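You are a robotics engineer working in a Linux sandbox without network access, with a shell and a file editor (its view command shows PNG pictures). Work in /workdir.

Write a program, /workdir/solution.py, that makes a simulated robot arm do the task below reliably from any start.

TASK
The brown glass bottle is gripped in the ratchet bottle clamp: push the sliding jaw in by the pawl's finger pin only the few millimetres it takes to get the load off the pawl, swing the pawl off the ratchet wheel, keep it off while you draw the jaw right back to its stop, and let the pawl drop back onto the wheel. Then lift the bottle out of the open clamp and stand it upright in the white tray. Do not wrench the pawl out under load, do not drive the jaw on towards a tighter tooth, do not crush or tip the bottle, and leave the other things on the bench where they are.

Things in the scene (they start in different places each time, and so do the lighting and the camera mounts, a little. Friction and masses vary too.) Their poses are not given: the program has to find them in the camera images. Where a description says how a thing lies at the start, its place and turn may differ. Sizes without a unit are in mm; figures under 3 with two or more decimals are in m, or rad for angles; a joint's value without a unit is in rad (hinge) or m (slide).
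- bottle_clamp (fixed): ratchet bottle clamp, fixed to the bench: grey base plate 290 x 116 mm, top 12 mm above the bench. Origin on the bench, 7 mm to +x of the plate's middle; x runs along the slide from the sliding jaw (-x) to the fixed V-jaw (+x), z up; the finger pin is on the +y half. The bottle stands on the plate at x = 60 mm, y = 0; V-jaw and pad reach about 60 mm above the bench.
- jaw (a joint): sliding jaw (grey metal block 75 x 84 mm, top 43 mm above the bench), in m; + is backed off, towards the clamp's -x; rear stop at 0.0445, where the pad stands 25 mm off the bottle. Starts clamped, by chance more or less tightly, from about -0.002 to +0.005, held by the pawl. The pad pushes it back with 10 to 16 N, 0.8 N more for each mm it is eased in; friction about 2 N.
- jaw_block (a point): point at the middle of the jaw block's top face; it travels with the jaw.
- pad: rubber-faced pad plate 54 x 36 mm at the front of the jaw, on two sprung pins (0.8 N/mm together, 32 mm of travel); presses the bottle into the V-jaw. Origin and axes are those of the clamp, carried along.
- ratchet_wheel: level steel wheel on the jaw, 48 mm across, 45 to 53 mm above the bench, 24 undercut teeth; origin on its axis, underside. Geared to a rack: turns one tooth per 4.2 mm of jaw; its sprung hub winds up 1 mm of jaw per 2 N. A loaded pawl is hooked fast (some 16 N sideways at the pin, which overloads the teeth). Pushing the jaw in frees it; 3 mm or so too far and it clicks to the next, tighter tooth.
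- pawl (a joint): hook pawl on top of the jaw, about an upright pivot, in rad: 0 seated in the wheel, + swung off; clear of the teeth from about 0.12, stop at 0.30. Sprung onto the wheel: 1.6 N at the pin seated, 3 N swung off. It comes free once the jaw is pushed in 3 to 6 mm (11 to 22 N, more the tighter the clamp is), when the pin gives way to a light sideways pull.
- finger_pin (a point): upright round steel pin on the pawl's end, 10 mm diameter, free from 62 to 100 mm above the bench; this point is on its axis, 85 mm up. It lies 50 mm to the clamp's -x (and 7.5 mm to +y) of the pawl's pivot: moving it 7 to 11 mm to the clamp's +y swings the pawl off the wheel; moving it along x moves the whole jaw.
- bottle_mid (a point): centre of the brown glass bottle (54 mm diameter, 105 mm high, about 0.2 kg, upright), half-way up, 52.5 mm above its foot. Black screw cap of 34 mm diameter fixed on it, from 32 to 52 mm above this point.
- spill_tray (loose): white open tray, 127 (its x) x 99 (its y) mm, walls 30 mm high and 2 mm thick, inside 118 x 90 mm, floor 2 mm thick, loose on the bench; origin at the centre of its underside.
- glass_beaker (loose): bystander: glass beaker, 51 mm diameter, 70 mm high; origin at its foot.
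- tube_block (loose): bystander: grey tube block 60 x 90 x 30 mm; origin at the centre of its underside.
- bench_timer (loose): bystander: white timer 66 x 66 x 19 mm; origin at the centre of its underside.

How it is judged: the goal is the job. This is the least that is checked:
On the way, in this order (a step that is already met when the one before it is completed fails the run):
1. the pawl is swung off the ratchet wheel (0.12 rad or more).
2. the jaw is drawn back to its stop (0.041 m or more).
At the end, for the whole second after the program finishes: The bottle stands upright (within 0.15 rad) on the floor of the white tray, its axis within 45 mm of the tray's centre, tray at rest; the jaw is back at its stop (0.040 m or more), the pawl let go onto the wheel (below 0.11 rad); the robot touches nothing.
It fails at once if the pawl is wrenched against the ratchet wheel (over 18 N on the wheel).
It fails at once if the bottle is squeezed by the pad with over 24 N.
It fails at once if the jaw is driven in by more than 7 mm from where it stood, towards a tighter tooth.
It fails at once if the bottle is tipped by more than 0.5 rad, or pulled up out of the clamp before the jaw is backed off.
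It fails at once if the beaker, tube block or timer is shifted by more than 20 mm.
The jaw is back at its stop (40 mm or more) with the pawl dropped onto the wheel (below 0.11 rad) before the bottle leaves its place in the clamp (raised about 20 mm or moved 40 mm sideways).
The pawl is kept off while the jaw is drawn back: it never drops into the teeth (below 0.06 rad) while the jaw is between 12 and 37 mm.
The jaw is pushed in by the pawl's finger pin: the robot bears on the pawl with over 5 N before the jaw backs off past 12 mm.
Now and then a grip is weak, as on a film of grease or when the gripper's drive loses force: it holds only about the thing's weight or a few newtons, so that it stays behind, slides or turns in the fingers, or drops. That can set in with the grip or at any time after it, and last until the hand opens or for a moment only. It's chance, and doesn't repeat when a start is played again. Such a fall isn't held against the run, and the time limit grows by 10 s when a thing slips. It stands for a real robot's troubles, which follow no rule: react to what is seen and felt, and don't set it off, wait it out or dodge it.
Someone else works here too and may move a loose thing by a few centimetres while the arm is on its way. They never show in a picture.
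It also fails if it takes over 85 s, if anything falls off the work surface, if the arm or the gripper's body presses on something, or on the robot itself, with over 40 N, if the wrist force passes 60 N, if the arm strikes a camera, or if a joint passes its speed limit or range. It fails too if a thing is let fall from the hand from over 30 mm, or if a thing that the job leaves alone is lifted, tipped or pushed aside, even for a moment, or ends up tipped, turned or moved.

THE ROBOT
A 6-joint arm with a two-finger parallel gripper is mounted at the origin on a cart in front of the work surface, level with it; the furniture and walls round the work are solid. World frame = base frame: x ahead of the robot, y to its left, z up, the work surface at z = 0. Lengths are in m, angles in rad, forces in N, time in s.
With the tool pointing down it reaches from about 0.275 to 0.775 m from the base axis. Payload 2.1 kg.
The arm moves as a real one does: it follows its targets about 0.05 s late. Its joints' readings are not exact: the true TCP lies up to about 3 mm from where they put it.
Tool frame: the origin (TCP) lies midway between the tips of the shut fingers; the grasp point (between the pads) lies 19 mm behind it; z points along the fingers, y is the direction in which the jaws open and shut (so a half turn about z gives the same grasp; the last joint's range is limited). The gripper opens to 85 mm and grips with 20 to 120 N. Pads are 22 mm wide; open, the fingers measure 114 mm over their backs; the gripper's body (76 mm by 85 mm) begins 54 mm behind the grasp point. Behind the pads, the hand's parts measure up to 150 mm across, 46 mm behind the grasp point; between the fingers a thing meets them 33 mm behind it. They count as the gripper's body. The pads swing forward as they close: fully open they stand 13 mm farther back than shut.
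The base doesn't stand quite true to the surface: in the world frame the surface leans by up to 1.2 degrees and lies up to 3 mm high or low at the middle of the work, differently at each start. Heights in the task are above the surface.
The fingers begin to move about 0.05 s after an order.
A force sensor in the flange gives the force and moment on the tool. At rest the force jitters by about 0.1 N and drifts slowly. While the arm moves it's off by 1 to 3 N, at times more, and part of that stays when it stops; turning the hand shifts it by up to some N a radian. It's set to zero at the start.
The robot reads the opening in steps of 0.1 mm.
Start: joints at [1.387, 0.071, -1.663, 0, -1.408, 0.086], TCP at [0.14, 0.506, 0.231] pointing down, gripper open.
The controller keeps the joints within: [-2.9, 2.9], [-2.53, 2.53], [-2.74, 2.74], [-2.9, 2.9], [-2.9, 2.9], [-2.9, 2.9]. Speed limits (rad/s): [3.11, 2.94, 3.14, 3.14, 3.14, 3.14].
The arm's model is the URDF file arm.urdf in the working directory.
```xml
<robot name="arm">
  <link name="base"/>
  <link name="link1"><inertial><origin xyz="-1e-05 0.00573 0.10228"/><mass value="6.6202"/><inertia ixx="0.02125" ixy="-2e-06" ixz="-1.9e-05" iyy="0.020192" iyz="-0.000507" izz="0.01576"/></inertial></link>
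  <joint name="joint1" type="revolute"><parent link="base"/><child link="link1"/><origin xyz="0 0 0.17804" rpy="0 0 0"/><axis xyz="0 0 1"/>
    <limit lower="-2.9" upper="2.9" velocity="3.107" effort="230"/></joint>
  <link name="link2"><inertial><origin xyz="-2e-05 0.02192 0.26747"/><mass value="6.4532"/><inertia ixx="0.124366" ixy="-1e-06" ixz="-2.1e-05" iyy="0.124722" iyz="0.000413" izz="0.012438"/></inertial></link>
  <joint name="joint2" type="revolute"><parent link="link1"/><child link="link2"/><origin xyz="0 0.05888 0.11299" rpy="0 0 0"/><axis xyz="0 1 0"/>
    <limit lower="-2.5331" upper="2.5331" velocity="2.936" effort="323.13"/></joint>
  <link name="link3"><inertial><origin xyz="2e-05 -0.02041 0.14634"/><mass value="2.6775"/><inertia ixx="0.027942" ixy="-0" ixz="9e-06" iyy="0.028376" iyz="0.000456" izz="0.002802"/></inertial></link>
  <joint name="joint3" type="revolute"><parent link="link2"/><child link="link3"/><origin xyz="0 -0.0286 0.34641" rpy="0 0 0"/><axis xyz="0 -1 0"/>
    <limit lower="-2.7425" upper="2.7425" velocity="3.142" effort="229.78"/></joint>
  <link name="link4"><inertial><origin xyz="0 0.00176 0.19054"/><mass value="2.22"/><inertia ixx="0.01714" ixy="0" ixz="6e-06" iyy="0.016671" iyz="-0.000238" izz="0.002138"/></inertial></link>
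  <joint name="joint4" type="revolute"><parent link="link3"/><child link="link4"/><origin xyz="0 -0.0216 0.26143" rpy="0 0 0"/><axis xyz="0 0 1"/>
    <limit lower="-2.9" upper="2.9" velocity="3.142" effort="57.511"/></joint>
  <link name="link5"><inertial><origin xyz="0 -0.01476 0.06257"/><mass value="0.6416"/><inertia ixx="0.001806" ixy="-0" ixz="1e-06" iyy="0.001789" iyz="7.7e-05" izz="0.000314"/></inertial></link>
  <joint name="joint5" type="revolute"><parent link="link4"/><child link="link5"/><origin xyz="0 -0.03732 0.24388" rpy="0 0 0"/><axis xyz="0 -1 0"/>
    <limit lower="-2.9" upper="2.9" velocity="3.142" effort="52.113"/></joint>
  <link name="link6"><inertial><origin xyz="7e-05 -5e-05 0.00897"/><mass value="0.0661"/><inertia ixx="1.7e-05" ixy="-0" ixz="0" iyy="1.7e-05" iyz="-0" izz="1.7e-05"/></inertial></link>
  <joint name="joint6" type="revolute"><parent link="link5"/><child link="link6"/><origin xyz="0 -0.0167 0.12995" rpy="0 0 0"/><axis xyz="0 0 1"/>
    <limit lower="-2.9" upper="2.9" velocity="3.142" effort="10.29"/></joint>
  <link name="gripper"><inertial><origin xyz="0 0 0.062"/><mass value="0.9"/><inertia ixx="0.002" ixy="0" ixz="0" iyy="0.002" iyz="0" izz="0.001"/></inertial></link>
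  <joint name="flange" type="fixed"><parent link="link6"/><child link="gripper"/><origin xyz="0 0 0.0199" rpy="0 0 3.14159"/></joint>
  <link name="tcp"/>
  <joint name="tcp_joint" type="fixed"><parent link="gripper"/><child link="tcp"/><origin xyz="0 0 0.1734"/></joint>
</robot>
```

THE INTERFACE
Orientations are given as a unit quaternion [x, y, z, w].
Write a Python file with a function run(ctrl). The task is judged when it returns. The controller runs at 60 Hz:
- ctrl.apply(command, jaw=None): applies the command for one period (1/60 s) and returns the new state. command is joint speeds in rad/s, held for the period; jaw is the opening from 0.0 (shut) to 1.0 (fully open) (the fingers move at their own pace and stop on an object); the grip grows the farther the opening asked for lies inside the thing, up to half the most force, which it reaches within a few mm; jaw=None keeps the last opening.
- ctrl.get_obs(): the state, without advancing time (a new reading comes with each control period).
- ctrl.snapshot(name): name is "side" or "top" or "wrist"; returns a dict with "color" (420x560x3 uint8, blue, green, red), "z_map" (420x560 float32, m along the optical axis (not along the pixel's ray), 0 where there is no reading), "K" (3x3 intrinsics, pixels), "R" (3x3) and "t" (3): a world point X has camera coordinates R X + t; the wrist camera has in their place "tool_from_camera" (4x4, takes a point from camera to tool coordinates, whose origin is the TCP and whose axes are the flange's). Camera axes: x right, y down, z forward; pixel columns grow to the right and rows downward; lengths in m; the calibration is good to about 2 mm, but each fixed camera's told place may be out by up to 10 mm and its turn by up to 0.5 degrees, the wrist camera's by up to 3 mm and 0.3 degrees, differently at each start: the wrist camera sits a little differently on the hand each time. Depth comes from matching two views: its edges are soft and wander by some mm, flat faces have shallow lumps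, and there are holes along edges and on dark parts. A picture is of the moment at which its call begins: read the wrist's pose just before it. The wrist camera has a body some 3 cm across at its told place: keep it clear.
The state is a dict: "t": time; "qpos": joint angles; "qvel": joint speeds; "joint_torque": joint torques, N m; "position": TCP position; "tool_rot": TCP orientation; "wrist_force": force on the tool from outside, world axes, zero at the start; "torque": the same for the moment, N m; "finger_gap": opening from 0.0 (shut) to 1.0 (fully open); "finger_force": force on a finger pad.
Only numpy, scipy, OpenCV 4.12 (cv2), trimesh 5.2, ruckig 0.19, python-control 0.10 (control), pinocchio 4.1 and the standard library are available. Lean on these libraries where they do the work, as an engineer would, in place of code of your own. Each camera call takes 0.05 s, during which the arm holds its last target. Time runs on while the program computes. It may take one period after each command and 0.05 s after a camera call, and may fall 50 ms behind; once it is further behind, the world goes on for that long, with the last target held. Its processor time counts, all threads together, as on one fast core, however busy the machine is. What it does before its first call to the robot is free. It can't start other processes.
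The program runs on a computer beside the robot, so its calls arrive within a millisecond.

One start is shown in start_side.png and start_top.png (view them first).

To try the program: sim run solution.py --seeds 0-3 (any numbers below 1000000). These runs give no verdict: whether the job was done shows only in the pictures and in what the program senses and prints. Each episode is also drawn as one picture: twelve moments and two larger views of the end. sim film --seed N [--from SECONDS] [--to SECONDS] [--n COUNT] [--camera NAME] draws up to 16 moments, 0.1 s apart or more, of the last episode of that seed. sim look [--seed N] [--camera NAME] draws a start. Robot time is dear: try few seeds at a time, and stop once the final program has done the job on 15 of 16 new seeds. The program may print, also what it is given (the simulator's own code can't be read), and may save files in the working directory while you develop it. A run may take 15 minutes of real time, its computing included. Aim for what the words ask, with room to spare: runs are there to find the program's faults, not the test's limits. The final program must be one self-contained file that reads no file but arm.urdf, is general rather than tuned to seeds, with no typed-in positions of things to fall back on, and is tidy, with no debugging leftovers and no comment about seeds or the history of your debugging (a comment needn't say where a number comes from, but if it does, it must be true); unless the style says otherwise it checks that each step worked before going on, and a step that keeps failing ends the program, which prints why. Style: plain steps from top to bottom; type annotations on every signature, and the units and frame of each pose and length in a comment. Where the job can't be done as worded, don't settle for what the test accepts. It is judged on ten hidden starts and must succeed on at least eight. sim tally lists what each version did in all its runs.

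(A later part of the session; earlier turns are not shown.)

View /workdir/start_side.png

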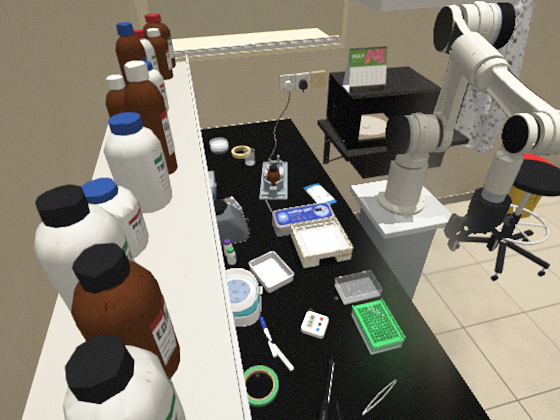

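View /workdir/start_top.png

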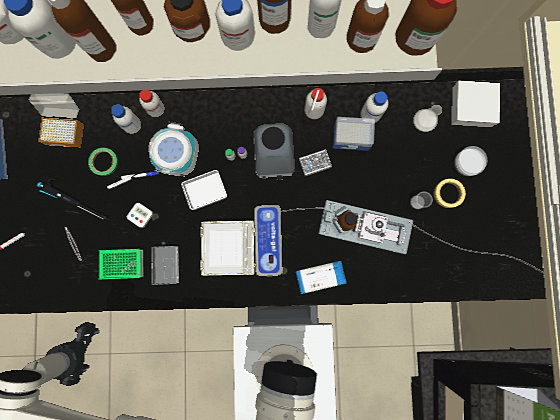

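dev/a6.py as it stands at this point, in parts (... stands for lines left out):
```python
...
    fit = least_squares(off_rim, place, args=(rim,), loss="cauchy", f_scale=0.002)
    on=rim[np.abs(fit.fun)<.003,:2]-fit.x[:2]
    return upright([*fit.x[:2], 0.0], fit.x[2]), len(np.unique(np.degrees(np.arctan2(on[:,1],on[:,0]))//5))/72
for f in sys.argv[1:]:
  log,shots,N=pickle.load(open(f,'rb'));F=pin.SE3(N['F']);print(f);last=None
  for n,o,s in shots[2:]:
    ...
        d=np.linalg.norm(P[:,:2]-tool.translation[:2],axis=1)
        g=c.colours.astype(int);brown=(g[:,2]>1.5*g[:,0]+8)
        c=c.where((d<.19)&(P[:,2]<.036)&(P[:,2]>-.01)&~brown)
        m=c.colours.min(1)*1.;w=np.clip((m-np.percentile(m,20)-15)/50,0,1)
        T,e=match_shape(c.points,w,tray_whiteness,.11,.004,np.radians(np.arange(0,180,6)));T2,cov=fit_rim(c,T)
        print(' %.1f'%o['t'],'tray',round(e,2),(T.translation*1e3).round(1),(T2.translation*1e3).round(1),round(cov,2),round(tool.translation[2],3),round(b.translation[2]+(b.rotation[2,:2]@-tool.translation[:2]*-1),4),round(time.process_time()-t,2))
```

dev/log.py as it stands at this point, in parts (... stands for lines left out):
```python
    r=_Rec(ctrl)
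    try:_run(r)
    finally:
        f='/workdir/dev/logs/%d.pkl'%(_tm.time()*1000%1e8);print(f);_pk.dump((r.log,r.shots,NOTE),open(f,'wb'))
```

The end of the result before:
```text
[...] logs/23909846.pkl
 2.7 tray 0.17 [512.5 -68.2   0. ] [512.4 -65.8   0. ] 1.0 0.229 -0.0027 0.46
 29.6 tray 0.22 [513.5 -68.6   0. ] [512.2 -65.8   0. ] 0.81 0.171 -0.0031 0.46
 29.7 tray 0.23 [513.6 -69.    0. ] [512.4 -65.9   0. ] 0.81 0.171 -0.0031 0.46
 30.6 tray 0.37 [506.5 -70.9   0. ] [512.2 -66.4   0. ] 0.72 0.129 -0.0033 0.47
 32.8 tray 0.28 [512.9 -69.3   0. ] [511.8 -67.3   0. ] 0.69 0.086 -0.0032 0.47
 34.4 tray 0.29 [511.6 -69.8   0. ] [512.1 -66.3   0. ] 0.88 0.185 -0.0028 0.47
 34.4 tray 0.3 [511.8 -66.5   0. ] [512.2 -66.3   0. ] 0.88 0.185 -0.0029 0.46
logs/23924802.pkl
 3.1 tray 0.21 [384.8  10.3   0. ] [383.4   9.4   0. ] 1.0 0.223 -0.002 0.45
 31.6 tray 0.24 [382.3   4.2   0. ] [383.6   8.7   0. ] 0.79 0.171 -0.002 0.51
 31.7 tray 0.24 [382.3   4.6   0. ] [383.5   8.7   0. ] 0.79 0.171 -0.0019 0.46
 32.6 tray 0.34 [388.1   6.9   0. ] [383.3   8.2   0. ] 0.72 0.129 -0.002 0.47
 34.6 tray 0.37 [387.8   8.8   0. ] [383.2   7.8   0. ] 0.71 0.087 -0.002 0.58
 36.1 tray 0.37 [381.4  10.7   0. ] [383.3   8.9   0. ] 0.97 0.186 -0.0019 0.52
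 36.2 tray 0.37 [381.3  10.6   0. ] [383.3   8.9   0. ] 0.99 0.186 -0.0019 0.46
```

```bash
cd /workdir/dev; python - <<'E'
s=open('a6.py').read()
a=s.index("        m=c.colours.min(1)*1.");b=s.index("        print(' %.1f'")
s=s[:a]+"""        c=c.where((np.abs(c.points[:,2]-.026)<.008)&(c.colours.min(1)>60))
        T,e=match_shape(c.points,np.ones(len(c.points)),ring,.085,.003,np.radians(np.arange(0,180,4)));T2,cov=fit_rim(c,T)
"""+s[b:]
s=s.replace("for f in sys","""def ring(x,y):
    o=np.maximum(np.abs(x)-TRAY_SIZE[0]/2,np.abs(y)-TRAY_SIZE[1]/2)
    return np.where(o>0,np.nan,np.where(o>-.006,1.,np.where(o>-.012,np.nan,0.)))
for f in sys""")
s="import cv2;cv2.setNumThreads(1)\n"+s
open('a6.py','w').write(s)
E
OMP_NUM_THREADS=1 OPENBLAS_NUM_THREADS=1 python a6.py logs/23909321.pkl logs/23923731.pkl logs/23909846.pkl logs/23924802.pkl 2>&1
```

```text
logs/23909321.pkl
 2.5 tray 0.05 [ 467.5 -228.     0. ] [ 468.3 -228.1    0. ] 1.0 0.22 -0.0022 0.11
 31.0 tray 0.25 [ 467.6 -228.1    0. ] [ 468.1 -228.3    0. ] 0.79 0.171 -0.0022 0.12
 31.0 tray 0.25 [ 467.6 -228.     0. ] [ 468.3 -228.4    0. ] 0.81 0.171 -0.0022 0.13
 32.0 tray 0.37 [ 467.4 -227.6    0. ] [ 468.  -229.1    0. ] 0.75 0.129 -0.0022 0.1
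 34.0 tray 0.34 [ 468.4 -229.7    0. ] [ 467.5 -229.4    0. ] 0.72 0.086 -0.0023 0.14
 35.5 tray 0.31 [ 469.2 -227.     0. ] [ 468.1 -228.5    0. ] 1.0 0.186 -0.0022 0.15
 35.6 tray 0.29 [ 466.8 -229.6    0. ] [ 468.2 -228.5    0. ] 1.0 0.186 -0.0022 0.25
logs/23923731.pkl
 2.5 tray 0.07 [573.2  71.7   0. ] [573.   70.6   0. ] 1.0 0.233 -0.0009 0.22
 32.4 tray 0.21 [569.2  51.9   0. ] [568.5  52.2   0. ] 0.81 0.171 -0.0008 0.19
 32.4 tray 0.19 [569.2  51.    0. ] [568.5  52.3   0. ] 0.81 0.171 -0.0008 0.24
 33.4 tray 0.35 [570.5  50.9   0. ] [568.9  51.5   0. ] 0.75 0.13 -0.0008 0.23
 35.3 tray 0.35 [569.1  50.4   0. ] [568.7  51.4   0. ] 0.75 0.088 -0.0007 0.91
 36.8 tray 0.22 [568.6  52.7   0. ] [568.8  52.3   0. ] 0.99 0.187 -0.0009 0.16
 36.9 tray 0.21 [568.5  52.4   0. ] [568.8  52.4   0. ] 0.97 0.187 -0.0008 0.11
logs/23909846.pkl
 2.7 tray 0.06 [511.5 -66.2   0. ] [512.4 -65.8   0. ] 1.0 0.229 -0.0027 0.12
 29.6 tray 0.25 [511.3 -66.7   0. ] [512.2 -65.8   0. ] 0.81 0.171 -0.0031 0.13
 29.7 tray 0.26 [511.1 -66.1   0. ] [512.4 -65.9   0. ] 0.81 0.171 -0.0031 0.09
 30.6 tray 0.34 [512.3 -65.    0. ] [512.2 -66.4   0. ] 0.72 0.129 -0.0033 0.12
 32.8 tray 0.32 [511.7 -66.6   0. ] [511.8 -67.3   0. ] 0.69 0.086 -0.0032 0.13
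 34.4 tray 0.18 [511.8 -66.1   0. ] [512.1 -66.3   0. ] 0.88 0.185 -0.0028 0.13
 34.4 tray 0.2 [511.  -66.1   0. ] [512.2 -66.3   0. ] 0.88 0.185 -0.0029 0.11
logs/23924802.pkl
 3.1 tray 0.07 [382.6  11.    0. ] [383.4   9.4   0. ] 1.0 0.223 -0.002 0.12
 31.6 tray 0.24 [383.5   8.8   0. ] [383.6   8.7   0. ] 0.79 0.171 -0.002 0.13
 31.7 tray 0.25 [383.3   8.4   0. ] [383.5   8.7   0. ] 0.79 0.171 -0.0019 0.13
 32.6 tray 0.39 [384.5   9.6   0. ] [383.3   8.2   0. ] 0.72 0.129 -0.002 0.14
 34.6 tray 0.32 [383.8   8.9   0. ] [383.2   7.8   0. ] 0.71 0.087 -0.002 0.14
 36.1 tray 0.27 [384.    9.7   0. ] [383.3   8.9   0. ] 0.97 0.186 -0.0019 0.12
 36.2 tray 0.25 [383.4   9.8   0. ] [383.3   8.9   0. ] 0.99 0.186 -0.0019 0.12
```

```bash
cd /workdir; cat > solution.py <<'E'
"""Release the ratchet bottle clamp by its pawl and stand the bottle in the white tray.

The steps are in run(), at the end. Units are m, rad, N and s. Frames:
  world   the robot's base frame.
  bench   the world frame tilted and raised so that the bench top is z = 0.
  clamp   origin on the bench, x from the sliding jaw to the V-jaw, z up.
  bottle  origin in the middle of its foot, z towards the cap.
  tool    origin at the TCP, z along the fingers, y the way they open, x towards the camera.
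"""
from collections.abc import Callable, Iterator
from dataclasses import dataclass
from typing import Any

import cv2
import numpy as np
import pinocchio as pin
from ruckig import InputParameter, Ruckig, Trajectory
from scipy.optimize import least_squares
from scipy.spatial import KDTree

DT = 1 / 60                      # s, control period
FULL_GAP = 0.085                 # m, finger opening at jaw = 1
UP = np.array([0.0, 0.0, 1.0])

# The clamp; lengths in m, clamp frame, with the jaw at 0 and the pawl seated.
PLATE_TOP = 0.012
BOTTLE_XY = np.array([0.060, 0.0])
PIN_XY = np.array([-0.055, 0.0175])          # measured in wrist pictures
PIN_FROM_PIVOT = np.array([-0.050, 0.0075, 0.0])
PIN_TOP = 0.100
PIN_DIAMETER = 0.010
JAW_STOP = 0.0445

# The bottle and the tray; lengths in m, heights above their own undersides.
BOTTLE_HEIGHT = 0.105
BOTTLE_RADIUS = 0.027
CAP_RADIUS = 0.017
CAP_MIDDLE = 0.095
BOTTLE_OUTLINE = np.array([[0.0, 0.0], [0.027, 0.0], [0.027, 0.063], [0.0263, 0.071],   # radius, height
                           [0.0245, 0.076], [0.0205, 0.082], [0.017, 0.085], [0.017, 0.105], [0.0, 0.105]])
TRAY_SIZE = np.array([0.127, 0.099])
TRAY_RIM = 0.030
TRAY_FLOOR = 0.002

# Boxes round fingers, knuckles, body and camera: x, y and z ranges in m, tool frame.
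HAND_BOXES = np.array([[[-0.014, 0.014], [-0.042, 0.042], [-0.045, 0.002]],
                       [[-0.022, 0.022], [-0.075, 0.075], [-0.090, -0.045]],
                       [[-0.045, 0.045], [-0.050, 0.050], [-0.330, -0.070]],
                       [[0.040, 0.090], [-0.040, 0.010], [-0.170, -0.120]]])

# How the job is done.
LOOK_HEIGHT = 0.23               # m, TCP above the bench for travelling empty and looking round
PIN_GRIP_HEIGHT = 0.072          # m, TCP above the bench while it holds the pin
SIDE_PULL = 4.5                  # N, light pull on the pin that tells when the pawl is free
MAX_PUSH = 0.006                 # m, farthest the jaw is pushed in
PAWL_OFF = 0.22                  # rad, where the pawl is held while the jaw is drawn back
YIELD = 0.001                    # m/s per N, how the hand gives way to force
TRIES = 4


class StepFailed(Exception):
    """A step did not work and trying it again will not help."""


class TryAgain(Exception):
    """A step did not work, but may after letting go and looking again."""


# ---------------------------------------------------------------- geometry

def upright(xyz: np.ndarray | list[float], yaw: float = 0.0) -> pin.SE3:
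    """Pose at xyz (m), turned by yaw (rad) about z, in the frame xyz is given in."""
    return pin.SE3(pin.rpy.rpyToMatrix(0.0, 0.0, yaw), np.array(xyz, float))


def pointing_down(xyz: np.ndarray | list[float], yaw: float) -> pin.SE3:
    """Tool pose at xyz (m, bench frame), fingers down, the camera's side towards yaw (rad)."""
    return pin.SE3(pin.rpy.rpyToMatrix(np.pi, 0.0, yaw), np.array(xyz, float))


def along(axis: np.ndarray, xyz: np.ndarray) -> pin.SE3:
    """Pose at xyz (m) whose z axis is tilted the shortest way onto axis, in their frame."""
    return pin.SE3(pin.Quaternion.FromTwoVectors(UP, axis).matrix(), np.array(xyz, float))


def bearing(xyz: np.ndarray) -> float:
    """Heading (rad) of a place or direction about its frame's z axis."""
    return float(np.arctan2(xyz[1], xyz[0]))


def tilt_of(pose: pin.SE3) -> float:
    """Angle (rad) between a pose's z axis and that of the frame it is given in."""
    return float(np.arccos(np.clip(pose.rotation[2, 2], -1, 1)))


def transform(pose: pin.SE3, points: np.ndarray) -> np.ndarray:
    """Points (N x 3, m) taken from the pose's own frame to the frame it is given in."""
    return points @ pose.rotation.T + pose.translation


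def in_box(x: np.ndarray, y: np.ndarray, x0: float, x1: float, y0: float, y1: float) -> np.ndarray:
    """Which of the places x, y lie in the rectangle (all in m, in one frame)."""
    return (x >= x0) & (x <= x1) & (y >= y0) & (y <= y1)


# ---------------------------------------------------------------- seeing

@dataclass
class Cloud:
    """Coloured points from one picture."""

    points: np.ndarray           # N x 3, m, bench frame
    colours: np.ndarray          # N x 3, blue, green, red

    def where(self, keep: np.ndarray) -> "Cloud":
        """The part of the cloud that a mask picks."""
        return Cloud(self.points[keep], self.colours[keep])

    def distance(self, place: np.ndarray) -> np.ndarray:
        """Each point's level distance (m) from a place (m, bench frame)."""
        return np.linalg.norm(self.points[:, :2] - place[:2], axis=1)

    def on_bench(self) -> "Cloud":
        """The part that is within the arm's reach and from just below to 0.2 m above the bench."""
        return self.where(in_box(self.distance(np.zeros(2)), self.points[:, 2], 0.2, 0.9, -0.02, 0.2))


def unproject(shot: dict[str, Any], camera: pin.SE3) -> Cloud:
    """The depth readings of a picture taken from a camera pose (bench frame)."""
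    rows, cols = np.nonzero(shot["z_map"] > 0)
    z, k = shot["z_map"][rows, cols], shot["K"]
    rays = np.c_[(cols - k[0, 2]) / k[0, 0], (rows - k[1, 2]) / k[1, 1], np.ones(len(z))]
    return Cloud(transform(camera, rays * z[:, None]), shot["color"][rows, cols])


def fit_bench(cloud: Cloud) -> pin.SE3:
    """Pose of the dark bench top as the cloud shows it, in the bench frame as known so far."""
    points, brightness = cloud.points[::7], cloud.colours[::7].max(axis=1)
    low = np.abs(points[:, 2]) < 0.03
    if low.sum() < 600:
        raise StepFailed("the bench top is not in view")
    points = points[low & (brightness <= max(60, np.percentile(brightness[low], 40)))]
    design = np.c_[points[:, :2], np.ones(len(points))]
    plane = np.zeros(3)
    for tolerance in (0.03, 0.012, 0.006, 0.004):                    # m
        near = np.abs(points[:, 2] - design @ plane) < tolerance
        plane = np.linalg.lstsq(design[near], points[near, 2], rcond=None)[0]
    return along(np.r_[-plane[:2], 1.0], plane[2] * UP)


def clamp_heights(x: np.ndarray, y: np.ndarray) -> np.ndarray:
    """Height (m) of the loaded clamp over places x, y (m, clamp frame); NaN is 'don't care'."""
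    height = np.where(in_box(x, y, -0.162, 0.148, -0.068, 0.068), 0.0, np.nan)
    height[in_box(x, y, -0.152, 0.138, -0.058, 0.058)] = PLATE_TOP
    height[in_box(x, y, -0.124, -0.111, -0.026, 0.042)] = 0.030      # rear stop
    height[in_box(x, y, -0.066, 0.009, -0.041, 0.043)] = 0.046       # jaw with wheel and pawl
    height[in_box(x, y, 0.025, 0.033, -0.027, 0.027)] = 0.058        # pad
    height[in_box(x, y, 0.108, 0.130, -0.015, 0.015)] = 0.058        # V-jaw's post
    radius = np.hypot(x - BOTTLE_XY[0], y - BOTTLE_XY[1])
    height[radius < BOTTLE_RADIUS] = 0.085
    height[radius < CAP_RADIUS] = PLATE_TOP + BOTTLE_HEIGHT
    return height


def outside_tray(x: np.ndarray, y: np.ndarray) -> np.ndarray:
    """How far (m) places x, y (m, tray frame) lie outside the tray's edge; negative inside."""
    return np.maximum(np.abs(x) - TRAY_SIZE[0] / 2, np.abs(y) - TRAY_SIZE[1] / 2)


def tray_patch(x: np.ndarray, y: np.ndarray) -> np.ndarray:
    """1 over the tray, 0 just round it and NaN farther out, for places x, y (m, tray frame)."""
    outside = outside_tray(x, y)
    return np.select([outside < 0, outside < 0.016], [1.0, 0.0], np.nan)


def tray_rim(x: np.ndarray, y: np.ndarray) -> np.ndarray:
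    """1 on the tray's rim, 0 over its floor and NaN elsewhere, for places x, y (m, tray frame)."""
    outside = outside_tray(x, y)
    return np.select([outside < -0.012, np.abs(outside + 0.003) < 0.003], [0.0, 1.0], np.nan)


def match_shape(points: np.ndarray, values: np.ndarray,
                shape: Callable[[np.ndarray, np.ndarray], np.ndarray], reach: float,
                cell: float, yaws: np.ndarray) -> tuple[pin.SE3, float]:
    """Lay a shape over the values seen from above at the points (m, bench frame).

    The shape lies within reach (m) of its origin; cell (m) is the grid's pitch and yaws (rad)
    are the turns to try. Returns the best pose (bench frame) and the share of the shape's
    squared values that is left unexplained there.
    """
    half = int(reach / cell)
    corner = points[:, :2].min(axis=0) - half * cell
    index = np.round((points[:, :2] - corner) / cell).astype(int)
    size = index.max(axis=0) + half + 1
    order = np.argsort(points[:, 2])
    grid, seen = np.zeros(size, np.float32), np.zeros(size, np.float32)
    grid[index[order, 0], index[order, 1]] = values[order]           # the highest point stays
    seen[index[:, 0], index[:, 1]] = 1
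    u, v = np.mgrid[-half:half + 1, -half:half + 1] * cell
    best_pose, best_cost = pin.SE3.Identity(), np.inf
    for yaw in yaws:
        model = shape(u * np.cos(yaw) + v * np.sin(yaw), v * np.cos(yaw) - u * np.sin(yaw))
        mask, model = np.isfinite(model).astype(np.float32), np.nan_to_num(model).astype(np.float32)
        total = float((model ** 2).sum())
        covered = cv2.matchTemplate(seen, model ** 2, cv2.TM_CCORR)
        misfit = (cv2.matchTemplate(grid ** 2, mask, cv2.TM_CCORR)
                  - 2 * cv2.matchTemplate(grid, model, cv2.TM_CCORR) + covered)
        misfit = (misfit + 0.6 * (total - covered)) / total          # unseen cells count against it
        cost, _, (j, i), _ = cv2.minMaxLoc(misfit)
        if cost < best_cost:
            best_pose, best_cost = upright([*corner + (np.array([i, j]) + half) * cell, 0.0], yaw), cost
    return best_pose, best_cost


def find_clamp(scene: Cloud) -> pin.SE3:
    """Rough pose (bench frame) of the clamp in a view of the whole bench."""
    clamp, misfit = match_shape(scene.points, scene.points[:, 2], clamp_heights,
                                0.18, 0.005, np.radians(np.arange(0, 360, 6)))
    if misfit > 0.35:
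        raise StepFailed("the clamp is not to be seen")
    return clamp


def find_white_patch(scene: Cloud) -> np.ndarray:
    """Middle (m, bench frame) of the low white patch most like the tray."""
    whiteness = np.clip(scene.colours.min(axis=1) / 200, 0, 1) * (scene.points[:, 2] < TRAY_RIM + 0.01)
    patch, _ = match_shape(scene.points, whiteness, tray_patch, 0.11, 0.004, np.radians(np.arange(0, 180, 10)))
    return patch.translation.copy()


def find_tray(cloud: Cloud, near: np.ndarray) -> np.ndarray | None:
    """Middle (m, bench frame) of the tray, from its rim in a close view of a place (m)."""
    rim = cloud.where((np.abs(cloud.points[:, 2] - TRAY_RIM + 0.004) < 0.008)
                      & (cloud.colours.min(axis=1) > 60) & (cloud.distance(near) < 0.15)).points
    if len(rim) < 100:
        return None
    tray, _ = match_shape(rim, np.ones(len(rim)), tray_rim, 0.085, 0.003, np.radians(np.arange(0, 180, 4)))
    x, y, _ = transform(tray.inverse(), rim).T
    sectors = np.unique(np.degrees(np.arctan2(y, x))[tray_rim(x, y) == 1] // 5)
    return tray.translation.copy() if len(sectors) > 36 else None    # over half the way round


def find_cap(cloud: Cloud, near: np.ndarray) -> np.ndarray | None:
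    """Middle of the clamped bottle's top, expected near a place; both in m, bench frame."""
    close = cloud.points[(cloud.distance(near) < 0.045)
                         & (np.abs(cloud.points[:, 2] - PLATE_TOP - BOTTLE_HEIGHT) < 0.012)]
    if len(close) < 150:
        return None
    face = close[np.abs(close[:, 2] - np.percentile(close[:, 2], 70)) < 0.002]
    centre, radius = cv2.minEnclosingCircle(face[:, :2].astype(np.float32) * 1000)       # mm
    if abs(radius / 1000 - CAP_RADIUS) > 0.004:
        return None
    return np.r_[np.array(centre) / 1000, np.median(face[:, 2])]


def find_pin(cloud: Cloud, near: np.ndarray) -> np.ndarray | None:
    """Middle of the finger pin's top, expected near a place; both in m, bench frame."""
    close = cloud.points[(cloud.distance(near) < 0.045) & (np.abs(cloud.points[:, 2] - PIN_TOP) < 0.012)]
    if len(close) < 30:
        return None
    level = np.percentile(close[:, 2], 90)
    return np.r_[np.median(close[close[:, 2] > level - 0.004, :2], axis=0), level]


def is_brown(colours: np.ndarray) -> np.ndarray:
    """Which of the colours (blue, green, red) are those of brown glass."""
    blue, green, red = colours.T.astype(float)
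    return (red > 1.6 * blue + 8) & (red > 1.3 * green) & (green > 1.15 * blue) & (red < 190)


def find_brown(cloud: Cloud) -> np.ndarray | None:
    """Middle (m, bench frame) of the largest bottle-sized brown patch."""
    brown = cloud.points[is_brown(cloud.colours)]
    if len(brown) < 40:
        return None
    brown = brown[::1 + len(brown) // 400]
    return np.median(brown[max(KDTree(brown).query_ball_point(brown, 0.06), key=len)], axis=0)


def fit_bottle(cloud: Cloud, spot: np.ndarray) -> pin.SE3 | None:
    """Pose (bench frame) of the bottle, standing or lying, whose glass shows at spot (m)."""
    outline = KDTree(np.vstack([np.linspace(a, b, 120) for a, b in zip(BOTTLE_OUTLINE, BOTTLE_OUTLINE[1:])]))

    def off_surface(foot_and_axis: np.ndarray, points: np.ndarray) -> np.ndarray:
        axis, offset = foot_and_axis[3:] / np.linalg.norm(foot_and_axis[3:]), points - foot_and_axis[:3]
        return outline.query(np.c_[np.linalg.norm(np.cross(offset, axis), axis=1), offset @ axis])[0]

    def fit(start: np.ndarray, points: np.ndarray, scale: float) -> Any:
        return least_squares(off_surface, start, args=(points[::1 + len(points) // 250],),
                             loss="cauchy", f_scale=scale, x_scale=0.01, max_nfev=25)

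    near = cloud.where((np.linalg.norm(cloud.points - spot, axis=1) < 0.09) & (cloud.points[:, 2] > 0.012))
    glass_and_cap = near.points[is_brown(near.colours) | (near.colours.max(axis=1) < 55)]
    if len(glass_and_cap) < 300:
        return None
    axes = [UP] + [np.array([np.cos(a), np.sin(a), 0.0]) for a in np.radians(np.arange(0, 360, 45))]
    starts = [np.r_[spot - 0.02 * UP - 0.05 * axis, 0.05 * axis] for axis in axes]
    best = min((fit(start, glass_and_cap, 0.004) for start in starts), key=lambda result: result.cost).x
    best = fit(best, near.points[off_surface(best, near.points) < 0.005], 0.001).x
    if np.median(off_surface(best, near.points[is_brown(near.colours)])) > 0.003:
        return None
    return along(best[3:], best[:3])


def hand_is_clear(scene: Cloud, tool: pin.SE3) -> bool:
    """Whether the hand at a pose (bench frame) stays out of the things in the scene."""
    points = transform(tool.inverse(), scene.points)[:, None, :]
    inside = ((points > HAND_BOXES[:, :, 0]) & (points < HAND_BOXES[:, :, 1])).all(axis=2)
    return bool(inside.any(axis=1).sum() < 4)


def carry_height(scene: Cloud, start: np.ndarray, end: np.ndarray) -> float:
    """Height (m) at which the bottle's foot clears all between two places (m, bench frame)."""
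    line = KDTree(np.linspace(start[:2], end[:2], 60))
    tall = scene.points[scene.points[:, 2] > 0.04]
    beneath = tall[line.query(tall[:, :2])[0] < BOTTLE_RADIUS + 0.015, 2]
    return float(beneath.max(initial=0.06)) + 0.02


# ---------------------------------------------------------------- moving

class Arm:
    """The robot, commanded and read in the bench frame."""

    def __init__(self, ctrl: Any) -> None:
        self.model = pin.buildModelFromUrdf("arm.urdf")
        self.data = self.model.createData()
        self.tcp = self.model.getFrameId("tcp")
        self.ctrl = ctrl
        self.state = ctrl.get_obs()
        self.joints = np.array(self.state["qpos"])                   # rad, as last commanded
        self.bench = pin.SE3.Identity()                              # world frame
        self.force_zero = np.zeros(3)                                # N, world frame

    def report(self, text: str) -> None:
        """Print a line of progress."""
        print(f"{self.state['t']:5.1f} s  {text}")

    def target(self) -> pin.SE3:
        """The tool's commanded pose, bench frame."""
        pin.framesForwardKinematics(self.model, self.data, self.joints)
        return self.bench.inverse() * self.data.oMf[self.tcp]

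    def pose(self) -> pin.SE3:
        """The tool's measured pose, bench frame."""
        turn = pin.Quaternion(np.array(self.state["tool_rot"])).normalized().matrix()
        return self.bench.inverse() * pin.SE3(turn, np.array(self.state["position"]))

    def gap(self) -> float:
        """The measured opening, m."""
        return self.state["finger_gap"] * FULL_GAP

    def force(self) -> np.ndarray:
        """Outside force on the tool since the last zeroing, N, bench frame."""
        return self.bench.rotation.T @ (self.state["wrist_force"] - self.force_zero)

    def solve(self, goal: pin.SE3, start: np.ndarray) -> np.ndarray | None:
        """Joint angles (rad) near start that put the tool at goal (bench frame), if any."""
        goal, joints = self.bench * goal, start.copy()
        for _ in range(60):
            jacobian = pin.computeFrameJacobian(self.model, self.data, joints, self.tcp, pin.LOCAL)
            pin.framesForwardKinematics(self.model, self.data, joints)
            error = pin.log6(self.data.oMf[self.tcp].actInv(goal)).vector
            if np.linalg.norm(error) < 1e-6:
                return joints if np.all(np.abs(joints) < self.model.upperPositionLimit - 0.06) else None
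            step = np.linalg.lstsq(jacobian, error, rcond=None)[0]
            joints += step * 0.3 / max(0.3, np.abs(step).max())
        return None

    def can_pass(self, poses: list[pin.SE3]) -> bool:
        """Whether the tool can go straight from here through the poses (bench frame) in turn."""
        joints = self.joints
        for start, goal in zip([self.target(), *poses], poses):
            for share in np.linspace(0.1, 1.0, 10):
                joints = self.solve(self.between(start, goal, share), joints)
                if joints is None or abs(joints[4]) < 0.25:          # rad, wrist almost stretched
                    return False
        return True

    @staticmethod
    def between(start: pin.SE3, goal: pin.SE3, share: float) -> pin.SE3:
        """The pose a share of the straight way from start to goal, in their frame."""
        return pin.SE3(start.rotation @ pin.exp3(share * pin.log3(start.rotation.T @ goal.rotation)),
                       start.translation + share * (goal.translation - start.translation))

    def tick(self, goal: pin.SE3, gap: float | None = None) -> None:
        """One control period towards a pose (bench frame) and, if given, an opening (m)."""
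        joints = self.solve(goal, self.joints)
        if joints is None:
            raise StepFailed(f"the arm cannot reach {goal.translation.round(3)}")
        speed = (joints - self.joints) / DT
        speed /= max(1.0, np.abs(speed).max() / 2.2)                 # rad/s at most
        self.state = self.ctrl.apply(speed, None if gap is None else gap / FULL_GAP)
        self.joints = self.joints + speed * DT

    def wait(self, seconds: float, gap: float | None = None) -> None:
        """Hold still, setting the opening (m) if one is given."""
        for _ in range(round(seconds / DT)):
            self.tick(self.target(), gap)

    def zero_force(self) -> None:
        """Come to rest and take the force reading there as zero."""
        self.wait(0.2)
        readings = []
        for _ in range(8):
            self.wait(DT)
            readings.append(self.state["wrist_force"])
        self.force_zero = np.mean(readings, axis=0)

    def move(self, goal: pin.SE3, speed: float = 0.35, stop: Callable[[], bool] | None = None) -> bool:
        """Go straight to goal (bench frame) at up to speed (m/s); False if stop() ended it."""
        start = self.target()
        turn = np.linalg.norm(pin.log3(start.rotation.T @ goal.rotation))
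        length = max(np.linalg.norm(goal.translation - start.translation), turn * 0.25, 1e-5)     # m
        plan, profile = InputParameter(1), Trajectory(1)
        plan.target_position, plan.max_velocity = [length], [speed]
        plan.max_acceleration, plan.max_jerk = [0.8], [5.0]
        Ruckig(1).calculate(plan, profile)
        for time in np.arange(DT, profile.duration + DT, DT):
            self.tick(self.between(start, goal, profile.at_time(min(time, profile.duration))[0][0] / length))
            if stop is not None and stop():
                return False
        return True

    def let_go(self, gap: float) -> None:
        """Open the fingers to gap (m) and draw the hand back along them, clear of what they held."""
        self.wait(0.4, gap)
        self.move(self.target() * upright([0.0, 0.0, -0.045]))

    def look(self, camera: str) -> Cloud:
        """What a camera sees now."""
        self.state = self.ctrl.get_obs()
        tool, shot = self.pose(), self.ctrl.snapshot(camera)
        if camera == "wrist":
            return unproject(shot, tool * pin.SE3(np.array(shot["tool_from_camera"], float)))
        return unproject(shot, (pin.SE3(shot["R"], shot["t"]) * self.bench).inverse())

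    def hover(self, place: np.ndarray) -> None:
        """Rise, and bring the wrist camera to rest over a place (m, bench frame)."""
        here = self.target()
        if here.translation[2] < LOOK_HEIGHT - 0.06:
            self.move(pin.SE3(here.rotation, np.r_[here.translation[:2], LOOK_HEIGHT - 0.04]))
        reach = np.clip(np.linalg.norm(place[:2]) - 0.02, 0.3, 0.66)                      # m
        yaw = bearing(place)
        goal = pointing_down([reach * np.cos(yaw), reach * np.sin(yaw), LOOK_HEIGHT], yaw)
        if not self.can_pass([goal]):                                # unwind the last joint first
            half_way = pointing_down(self.target().translation, yaw - np.sign(self.joints[5]) * np.pi / 2)
            self.move(half_way)
        self.move(goal, 0.45)
        self.wait(0.2)

    def held_corner(self) -> np.ndarray:
        """Top corner, on the camera's side, of what is between the fingers: x, z in m, tool frame."""
        points = self.look("wrist").points
        x, y, z = transform(self.pose().inverse(), points).T
        between = (np.abs(y) < 0.0025) & in_box(x, z, -0.025, 0.03, -0.04, 0.012)
        if between.sum() < 100:
            raise TryAgain("nothing is to be seen between the fingers")
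        top = np.percentile(z[between], 5)
        side = between & (z > top + 0.004) & (z < top + 0.016)
        return np.array([np.median(x[side if side.sum() > 20 else between]), top])

    def grip(self, width: float) -> None:
        """Close on a thing of a width (m), giving way so that it is not pushed about."""
        self.wait(0.1, gap=width + 0.010)
        self.zero_force()
        pose, gap = self.target(), self.gap()
        across = pose.rotation[:, 1].copy()
        while gap > width - 0.008:
            force = self.force() @ across
            pose.translation += across * np.clip(YIELD * force, -0.005, 0.005) * DT
            squeezing = self.state["finger_force"] > 10
            gap -= (0.02 if squeezing else 0.009 * np.clip(1 - abs(force) / 3, 0.2, 1)) * DT
            self.tick(pose, gap)
        for _ in range(round(0.4 / DT)):
            pose.translation += np.clip(0.6 * YIELD * self.force(), -0.005, 0.005) * DT
            self.tick(pose)
        if abs(self.gap() - width) > 0.005:
            raise TryAgain(f"the fingers closed to {self.gap() * 1000:.0f} mm, not {width * 1000:.0f} mm")


# ---------------------------------------------------------------- opening the clamp

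class PinHold:
    """The hand on the finger pin, steered by the jaw's travel and the pawl's swing."""

    def __init__(self, arm: Arm, clamp: pin.SE3) -> None:
        self.arm = arm
        self.axes = clamp.rotation.copy()                            # the clamp's, bench frame
        self.start = arm.target()                                    # tool as it gripped, bench frame
        self.seat = pin.SE3(self.axes, arm.pose().translation)       # pin as gripped, bench frame
        self.corner = arm.held_corner()                              # m, tool frame
        self.push = 0.0          # m, commanded jaw travel along the clamp's +x
        self.swing = 0.0         # rad, commanded turn of the hand about the pawl's pivot
        self.rise = 0.0          # m, given way along the clamp's z
        self.slide = 0.0         # m, seen slide of the pin in the fingers along the clamp's y
        self.force = np.zeros(3)                                     # N, on the hand, clamp axes

    def step(self, push_speed: float, swing_speed: float) -> None:
        """One period at a jaw speed (m/s along the clamp's +x) and a pawl speed (rad/s, + is off)."""
        self.push += push_speed * DT
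        self.swing += swing_speed * DT
        self.rise += np.clip(0.3 * YIELD * self.force[2], -0.002, 0.002) * DT
        pivot = pin.SE3(self.axes, self.start.translation - self.axes @ PIN_FROM_PIVOT)
        self.arm.tick(pivot * upright([self.push, 0.0, self.rise], -self.swing) * pivot.inverse() * self.start)
        self.force += 0.5 * (self.axes.T @ self.arm.force() - self.force)

    def measured(self) -> tuple[float, float]:
        """The jaw's travel (m along the clamp's +x) and the pawl's swing (rad) since the grip."""
        x, y, _ = self.seat.actInv(self.arm.pose().translation) + PIN_FROM_PIVOT
        lever = np.linalg.norm(PIN_FROM_PIVOT)
        angle = np.arcsin(np.clip((y + self.slide) / lever, -1, 1))
        return x + lever * np.cos(angle), angle - np.arcsin(PIN_FROM_PIVOT[1] / lever)

    def check_slide(self, limit: float) -> None:
        """Look how far the pin has slid in the fingers; over limit (m) the hold is given up."""
        self.slide = (self.arm.held_corner()[0] - self.corner[0]) * (self.start.rotation[:, 0] @ self.axes[:, 1])
        if abs(self.slide) > limit:
            raise TryAgain(f"the pin slid {abs(self.slide) * 1000:.0f} mm in the fingers")


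def yaw_across(clamp: pin.SE3) -> float:
    """Tool yaw (rad, bench frame) with the fingers opening along the slide, camera outwards."""
    side = clamp.rotation[:, 1]
    return bearing(side if side @ clamp.translation > 0 else -side)


def view_clamp(arm: Arm, clamp: pin.SE3) -> tuple[np.ndarray, np.ndarray]:
    """Look down on the clamp (bench frame); returns the cap's and the pin's top (m, bench frame)."""
    for shift in (-0.02, 0.0, -0.04):                                # m along the clamp's x
        arm.move(pointing_down(clamp.act(np.array([shift, 0.005, 0.19])), yaw_across(clamp)), 0.4)
        arm.wait(0.25, gap=0.026)
        arm.bench = arm.bench * fit_bench(arm.look("wrist"))
        cloud = arm.look("wrist")
        cap = find_cap(cloud, clamp.act(np.r_[BOTTLE_XY, 0]))
        finger_pin = find_pin(cloud, clamp.act(np.r_[PIN_XY - [JAW_STOP / 2, 0], 0]))
        if cap is not None and finger_pin is not None:
            return cap, finger_pin
    raise StepFailed("the bottle's cap and the finger pin are not to be seen in the clamp")


def clamp_from(cap: np.ndarray, finger_pin: np.ndarray) -> pin.SE3:
    """Pose (bench frame) of the clamp from the cap and the seated pin (m, bench frame)."""
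    line = (cap - finger_pin)[:2]
    yaw = bearing(line) + np.arcsin(PIN_XY[1] / np.linalg.norm(line))
    return upright([*cap[:2], 0.0], yaw) * upright([*-BOTTLE_XY, 0.0])


def jaw_and_pawl(clamp: pin.SE3, finger_pin: np.ndarray) -> tuple[float, float]:
    """Jaw position (m) and pawl angle (rad) that put the pin where it is seen (m, bench frame)."""
    x, y = clamp.actInv(finger_pin)[:2] - PIN_XY
    pawl = y / -PIN_FROM_PIVOT[0]
    return upright([0.0, 0.0, 0.0], -pawl).act(PIN_FROM_PIVOT)[0] - PIN_FROM_PIVOT[0] - x, pawl


def grip_pin(arm: Arm, clamp: pin.SE3, finger_pin: np.ndarray) -> PinHold:
    """Take the pin (m, bench frame) from above, the fingers before and behind it on the slide."""
    arm.move(pointing_down([*finger_pin[:2], PIN_TOP + 0.015], yaw_across(clamp)))
    arm.zero_force()
    if not arm.move(pointing_down([*finger_pin[:2], PIN_GRIP_HEIGHT], yaw_across(clamp)), 0.06,
                    lambda: arm.force()[2] > 8):
        raise TryAgain("a finger came down on the pin")
    arm.grip(PIN_DIAMETER)
    return PinHold(arm, clamp)


def free_pawl(hold: PinHold) -> None:
    """Pull lightly sideways, push the jaw in only while the pawl holds, and swing the pawl off."""
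    wanted_pull, farthest = SIDE_PULL, 0.0                           # N, m
    for _ in range(round(10.0 / DT)):
        pushed, swung = hold.measured()
        farthest, pull = max(farthest, pushed), -hold.force[1]
        if swung > PAWL_OFF:
            hold.check_slide(0.003)
            hold.arm.report(f"pawl off after a push of {farthest * 1000:.1f} mm")
            return
        hooked = np.clip((pull - SIDE_PULL + 1.0) / 0.7, 0, 1) if swung < 0.10 else 0.0
        room = MAX_PUSH - pushed if -hold.force[0] < 24 else 0.0     # m
        if room < 0.0003:                                            # no more push: pull a little harder
            wanted_pull = min(wanted_pull + 2.0 * DT, SIDE_PULL + 2.5)
        hold.step(min(0.003 * hooked, 5.0 * room),
                  np.clip(0.025 * (wanted_pull - pull), -0.1, 0.03 + max(swung, 0.0)))
    raise TryAgain("the pawl did not come free")


def draw_jaw_back(hold: PinHold, travel: float) -> None:
    """Draw the jaw back until it meets its stop, about travel (m) away, the pawl held off."""
    for tick in range(round(8.0 / DT)):
        pushed, swung = hold.measured()
        left = travel + pushed                                       # m
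        if hold.force[0] > 7.0 or left < -0.006:
            break
        if tick % 20 == 19 and left > 0.006:
            hold.check_slide(0.008)
        speed = min(0.004 + 0.05 * tick * DT, 0.02, max(0.004, 2.5 * (left - 0.002)))    # m/s
        hold.step(-speed, np.clip(3.0 * (PAWL_OFF - swung), -0.2, 0.2))
    if abs(left) > 0.005:
        raise TryAgain(f"the jaw came to rest {left * 1000:.0f} mm from its stop")
    hold.arm.report(f"jaw at its stop after {-pushed * 1000:.1f} mm ({travel * 1000:.1f} mm expected)")


def lower_pawl(hold: PinHold) -> None:
    """Keep the jaw lightly drawn back and swing the pawl in until the wheel carries it."""
    for _ in range(round(3.0 / DT)):
        swung = hold.measured()[1]
        if swung < 0.02 or (swung < 0.12 and hold.force[1] > -0.5) or hold.force[1] > 2.0:
            return
        hold.step(np.clip(YIELD * (hold.force[0] - 3.5), -0.001, 0.004), -0.15 if swung > 0.12 else -0.07)


def ease_off(hold: PinHold) -> None:
    """After a failed try, hand the pad's load back to the pawl gently."""
    lower_pawl(hold)
    for _ in range(round(1.5 / DT)):
        hold.step(np.clip(YIELD * hold.force[0], -0.008, 0.008), np.clip(0.015 * hold.force[1], -0.1, 0.1))


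def open_clamp(arm: Arm, rough: pin.SE3) -> tuple[pin.SE3, pin.SE3]:
    """Open the clamp, roughly placed; returns its pose and the bottle's. All in the bench frame."""
    cap, finger_pin = view_clamp(arm, rough)
    clamp = clamp_from(cap, finger_pin)
    for _ in range(TRIES):
        hold = None
        try:
            hold = grip_pin(arm, clamp, finger_pin)
            free_pawl(hold)
            draw_jaw_back(hold, JAW_STOP - jaw_and_pawl(clamp, finger_pin)[0])
            lower_pawl(hold)
        except TryAgain as trouble:
            arm.report(str(trouble))
            if hold is not None:
                ease_off(hold)
        arm.let_go(0.026)
        cap, finger_pin = view_clamp(arm, clamp)
        jaw, pawl = jaw_and_pawl(clamp, finger_pin)
        arm.report(f"seen: jaw at {jaw * 1000:.1f} mm, pawl at {pawl:.2f} rad")
        if jaw > JAW_STOP - 0.0035 and pawl < 0.13:                  # the pin is seen to 1 mm, 0.02 rad
            return clamp, upright(cap - BOTTLE_HEIGHT * UP)
    raise StepFailed("the clamp did not open")


# ---------------------------------------------------------------- moving the bottle

@dataclass
class Grasp:
    """A way to take the bottle by its cap and stand it up."""

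    pick: pin.SE3                # tool as it grips, bench frame
    place: pin.SE3               # tool from the foot of the standing bottle, bench axes
    leans: bool                  # whether the hand leans over the standing bottle

    def over(self, place: np.ndarray, height: float) -> pin.SE3:
        """Tool pose (bench frame) with the standing bottle's foot height (m) over a place (m)."""
        return upright([*place[:2], height]) * self.place

    def raised(self, height: float) -> pin.SE3:
        """Tool pose (bench frame) straight above the pick, as high as over() gives for height (m)."""
        top = max(height + self.place.translation[2], self.pick.translation[2] + 0.02)
        return pin.SE3(self.pick.rotation, np.r_[self.pick.translation[:2], top])


def cap_grasps(bottle: pin.SE3, tray: np.ndarray) -> Iterator[Grasp]:
    """Grasps, best first, for a bottle (pose) that is to go to the tray (m); bench frame.

    A standing bottle is taken along its axis. A fallen one is taken at a slant, so that the
    hand leans one way to pick it up and the other way to stand it.
    """
    tilt, axis = tilt_of(bottle), bottle.rotation[:, 2]
    if tilt < 0.3:
        on_cap = [0.0, 0.0, CAP_MIDDLE - 0.009]                      # m, bottle frame
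        for yaw in bearing(bottle.translation) + np.radians([0, 30, -30, 60, -60, 90]):
            yield Grasp(bottle * pointing_down(on_cap, yaw), pointing_down(on_cap, bearing(tray)), False)
        return
    fallen = pin.SE3(pin.rpy.rpyToMatrix(0.0, tilt, bearing(axis)), bottle.translation)
    for slant in tilt * np.array([0.5, 0.65, 0.35, 0.8]):            # rad, hand to bottle
        for yaw in bearing(tray) + np.radians([0, 45, -45, 90, -90]):
            for camera_side in (0.0, np.pi):
                on_cap = (pin.SE3(pin.rpy.rpyToMatrix(0.0, -slant, 0.0), CAP_MIDDLE * UP)
                          * pointing_down([0.0, 0.0, -0.006], camera_side))
                yield Grasp(fallen * on_cap, upright([0.0, 0.0, 0.0], yaw) * on_cap, True)


def choose_grasp(arm: Arm, scene: Cloud, bottle: pin.SE3, tray: np.ndarray, height: float) -> Grasp:
    """The best grasp with room for the hand and within reach, the foot carried at height (m)."""
    for grasp in cap_grasps(bottle, tray):
        approach, end = grasp.pick * upright([0.0, 0.0, -0.04]), grasp.over(tray, TRAY_FLOOR)
        way = [pin.SE3(approach.rotation, np.r_[approach.translation[:2], LOOK_HEIGHT]), approach, grasp.pick,
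               grasp.raised(height), grasp.over(grasp.pick.translation, height), grasp.over(tray, height), end]
        if all(hand_is_clear(scene, pose) for pose in (approach, grasp.pick, end)) and arm.can_pass(way):
            return grasp
    raise StepFailed("there is no room to take the bottle where it is")


def view_tray(arm: Arm, near: np.ndarray) -> np.ndarray:
    """Middle of the tray as the wrist camera sees it now, near where it was; m, bench frame."""
    for _ in range(TRIES):
        arm.wait(0.15)
        tray = find_tray(arm.look("wrist"), near)
        if tray is not None:
            return tray
    raise StepFailed("the tray is not to be seen")


def view_bottle(arm: Arm) -> pin.SE3:
    """Find the bottle after letting go of it and return its pose (bench frame) once at rest."""
    spot, before = arm.target().translation, None
    for _ in range(3 * TRIES):
        arm.hover(spot)
        cloud = arm.look("wrist").on_bench()
        seen = find_brown(cloud)
        bottle = None if seen is None else fit_bottle(cloud, seen)
        if seen is None:
            seen = find_brown(arm.look("top").on_bench())
        if bottle is not None and before is not None:
            if np.linalg.norm(bottle.act(CAP_MIDDLE * UP) - before.act(CAP_MIDDLE * UP)) < 0.003:
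                return bottle
        if seen is not None and np.linalg.norm((seen - spot)[:2]) > 0.03:
            spot = seen
        before = bottle
    raise StepFailed("the bottle is not to be seen at rest")


def grip_bottle(arm: Arm, grasp: Grasp) -> None:
    """Come in along the fingers and close them on the cap."""
    approach = grasp.pick * upright([0.0, 0.0, -0.04])
    arm.wait(DT, gap=0.052)
    arm.move(pin.SE3(approach.rotation, np.r_[approach.translation[:2], arm.target().translation[2]]))
    arm.move(approach, 0.2)
    arm.zero_force()
    if not arm.move(grasp.pick, 0.06, lambda: np.linalg.norm(arm.force()) > 8):
        raise TryAgain("the hand met something on its way to the cap")
    arm.grip(2 * CAP_RADIUS)


def carry(arm: Arm, goal: pin.SE3, speed: float, touch: float = np.inf) -> bool:
    """Take the bottle to a tool pose (bench frame) at speed (m/s); False if met by touch (N) from below."""
    def lost() -> bool:
        return arm.gap() < 2 * CAP_RADIUS - 0.006

    arrived = arm.move(goal, speed, lambda: lost() or arm.force()[2] > touch)
    if lost():
        raise TryAgain("the bottle slipped out of the fingers")
    return arrived


def lift_bottle(arm: Arm, grasp: Grasp, height: float, aside: np.ndarray) -> None:
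    """Lift the foot to height (m), first a little way aside (m, bench frame); put it back if it slides."""
    start, top = arm.target(), arm.held_corner()[1]
    for goal in (upright(aside + 0.012 * UP) * start, upright(aside) * grasp.raised(height)):
        carry(arm, goal, 0.12)
        slide = arm.held_corner()[1] - top                           # m, along the fingers
        if slide > 0.003:
            arm.zero_force()
            carry(arm, upright(aside + (slide + 0.008) * UP) * start, 0.1, 5.0)
            carry(arm, upright(aside) * start, 0.015, 3.5)
            raise TryAgain(f"the bottle slid {slide * 1000:.0f} mm in the fingers")


def set_down(arm: Arm, grasp: Grasp, tray: np.ndarray, height: float) -> np.ndarray:
    """Carry the bottle at height (m) to the tray (m, bench frame); returns where the tray then is."""
    if grasp.leans:
        carry(arm, grasp.over(grasp.pick.translation, height), 0.25)
    carry(arm, grasp.over(tray, height), 0.25)
    for _ in range(TRIES):
        sag = 0.0                                                    # m, slide of the cap since the grip
        if not grasp.leans:
            sag = arm.held_corner()[1] + BOTTLE_HEIGHT - grasp.place.translation[2]
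            tray = view_tray(arm, tray)
        carry(arm, grasp.over(tray, TRAY_RIM + 0.012 + sag), 0.15)
        if not grasp.leans:
            tray = view_tray(arm, tray)
            carry(arm, grasp.over(tray, TRAY_RIM + 0.012 + sag), 0.15)
        arm.zero_force()
        if carry(arm, grasp.over(tray, TRAY_FLOOR + 0.009 + sag), 0.05, 5.0):
            arm.zero_force()
            carry(arm, grasp.over(tray, TRAY_FLOOR - 0.007 + sag), 0.01, 3.0)
            return tray
        if arm.pose().translation[2] - grasp.place.translation[2] < TRAY_RIM - 0.008:
            return tray                                              # it hung lower and is on the floor
        arm.report("the bottle met the tray's rim")
        carry(arm, grasp.over(tray, height), 0.1)
    raise StepFailed("the bottle does not go down into the tray")


def move_bottle(arm: Arm, scene: Cloud, clamp: pin.SE3, bottle: pin.SE3, tray: np.ndarray) -> None:
    """Stand the bottle in the tray (m), taking it up again if it slips. All in the bench frame."""
    for _ in range(TRIES):
        in_clamp = np.linalg.norm(clamp.actInv(bottle.translation)[:2] - BOTTLE_XY) < 0.004
        aside = -0.008 * in_clamp * clamp.rotation[:, 0]             # m, out of the V-jaw
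        height = carry_height(scene, bottle.act(CAP_MIDDLE * UP), tray)
        grasp = choose_grasp(arm, scene, bottle, tray, height)
        try:
            grip_bottle(arm, grasp)
            lift_bottle(arm, grasp, height, aside)
            tray = set_down(arm, grasp, tray, height)
        except TryAgain as trouble:
            arm.report(str(trouble))
        arm.let_go(0.052)
        bottle = view_bottle(arm)
        foot, tilt = bottle.translation, tilt_of(bottle)
        if tilt >= 0.3 or np.linalg.norm((foot - tray)[:2]) < 0.08:  # a leaning hand cannot see the tray
            arm.hover(tray)
            tray = view_tray(arm, tray)
        off_centre = np.linalg.norm((foot - tray)[:2])
        arm.report(f"seen: bottle {off_centre * 1000:.0f} mm from the tray's middle, "
                   f"foot {foot[2] * 1000:.0f} mm up, tilted {tilt:.2f} rad")
        if off_centre < 0.03 and foot[2] < TRAY_FLOOR + 0.006 and tilt < 0.1:
            return
    raise StepFailed("the bottle could not be stood in the tray")


# ---------------------------------------------------------------- the job

def run(ctrl: Any) -> None:
    """Do the job, or print why it had to stop."""
    cv2.setNumThreads(1)
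    arm = Arm(ctrl)
    try:
        # 1. Find the bench, the clamp and the tray from above, then the tray close up.
        arm.bench = fit_bench(arm.look("top"))
        scene = arm.look("top").on_bench()
        clamp, tray = find_clamp(scene), find_white_patch(scene)
        arm.hover(tray)
        tray = view_tray(arm, tray)

        # 2. Unload the pawl, swing it off, draw the jaw back and let the pawl onto the wheel.
        clamp, bottle = open_clamp(arm, clamp)

        # 3. Lift the bottle out, over everything else on the bench, and stand it in the tray.
        others = scene.where(scene.distance(bottle.translation) > BOTTLE_RADIUS + 0.02)
        move_bottle(arm, others, clamp, bottle, tray)
        arm.report("done")
    except StepFailed as failure:
        arm.report(f"stopped: {failure}")
E
cat > dev/log.py <<'E'


import pickle as _pk, os as _os, time as _tm
class _Rec:
    def __init__(s,c): s.c=c;s.log=[];s.shots=[];s.j=1.0;s.hook=None
    def apply(s,v,jaw=None):
        if jaw is not None:s.j=jaw
        o=s.c.apply(v,HOOK(s) if s.log else s.j)
        s.log.append(dict(o,v=np.array(v),jaw=s.j));return o
    def get_obs(s): return s.c.get_obs()
    def snapshot(s,n):
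        o=s.c.get_obs();r=s.c.snapshot(n);s.shots.append((n,o,r));return r
def HOOK(s): return s.j
_run=run
NOTE={}
_oc=open_clamp
def open_clamp(arm,r):
    c,b=_oc(arm,r);NOTE.update(F=(arm.bench*c).homogeneous);return c,b
def run(ctrl):
    r=_Rec(ctrl)
    try:_run(r)
    finally:
        f='/workdir/dev/logs/%d.pkl'%(_tm.time()*1000%1e8);print(f);_pk.dump((r.log,r.shots,NOTE),open(f,'wb'))
E
cat solution.py dev/log.py > dev/t.py; sim run dev/t.py --seeds 2-5
```

```text
seed 2: ran (42.91 s, 1.27 s of it while the program computed)
  peaks (forces smoothed over 0.04 s; joint_speed as a share of its limit): {'wrist_N': 13.53, 'joint_speed': 0.3}; upsets: ['spill_tray was moved 19 mm at 32.9 s']
  printed:
     16.2 s  pawl off after a push of 4.5 mm
     20.3 s  jaw at its stop after 42.7 mm (42.6 mm expected)
     24.0 s  seen: jaw at 44.6 mm, pawl at 0.09 rad
     41.4 s  seen: bottle 4 mm from the tray's middle, foot 1 mm up, tilted 0.04 rad
     41.4 s  done
    /workdir/dev/logs/24356819.pkl
seed 3: ran (42.73 s, 1.48 s of it while the program computed)
  peaks (forces smoothed over 0.04 s; joint_speed as a share of its limit): {'wrist_N': 9.23, 'joint_speed': 0.4}; upsets: ['spill_tray was moved 25 mm at 1.7 s']
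  printed:
     16.3 s  pawl off after a push of 2.1 mm
     20.1 s  jaw at its stop after 40.5 mm (40.5 mm expected)
     23.5 s  seen: jaw at 43.6 mm, pawl at 0.08 rad
     41.1 s  seen: bottle 1 mm from the tray's middle, foot -2 mm up, tilted 0.05 rad
     41.1 s  done
    /workdir/dev/logs/24339620.pkl
seed 4: ran (41.01 s, 1.19 s of it while the program computed)
  peaks (forces smoothed over 0.04 s; joint_speed as a share of its limit): {'wrist_N': 9.89, 'joint_speed': 0.3}
  printed:
     16.0 s  pawl off after a push of 2.4 mm
     19.9 s  jaw at its stop after 40.8 mm (40.3 mm expected)
     23.1 s  seen: jaw at 43.9 mm, pawl at 0.11 rad
     39.5 s  seen: bottle 1 mm from the tray's middle, foot -0 mm up, tilted 0.05 rad
     39.5 s  done
    /workdir/dev/logs/24344546.pkl
seed 5: ran (43.42 s, 0.83 s of it while the program computed)
  peaks (forces smoothed over 0.04 s; joint_speed as a share of its limit): {'wrist_N': 16.91, 'joint_speed': 0.29}
  printed:
     16.6 s  pawl off after a push of 4.9 mm
     21.4 s  jaw at its stop after 46.4 mm (44.2 mm expected)
     25.2 s  seen: jaw at 46.2 mm, pawl at 0.09 rad
     42.0 s  seen: bottle 1 mm from the tray's middle, foot 0 mm up, tilted 0.06 rad
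     42.0 s  done
    /workdir/dev/logs/24355969.pkl
seed 2 drawn, picture: /workdir/pics/film_25_2.png
seed 3 drawn, picture: /workdir/pics/film_25_3.png
seed 4 drawn, picture: /workdir/pics/film_25_4.png
seed 5 drawn, picture: /workdir/pics/film_25_5.png
4 run
```

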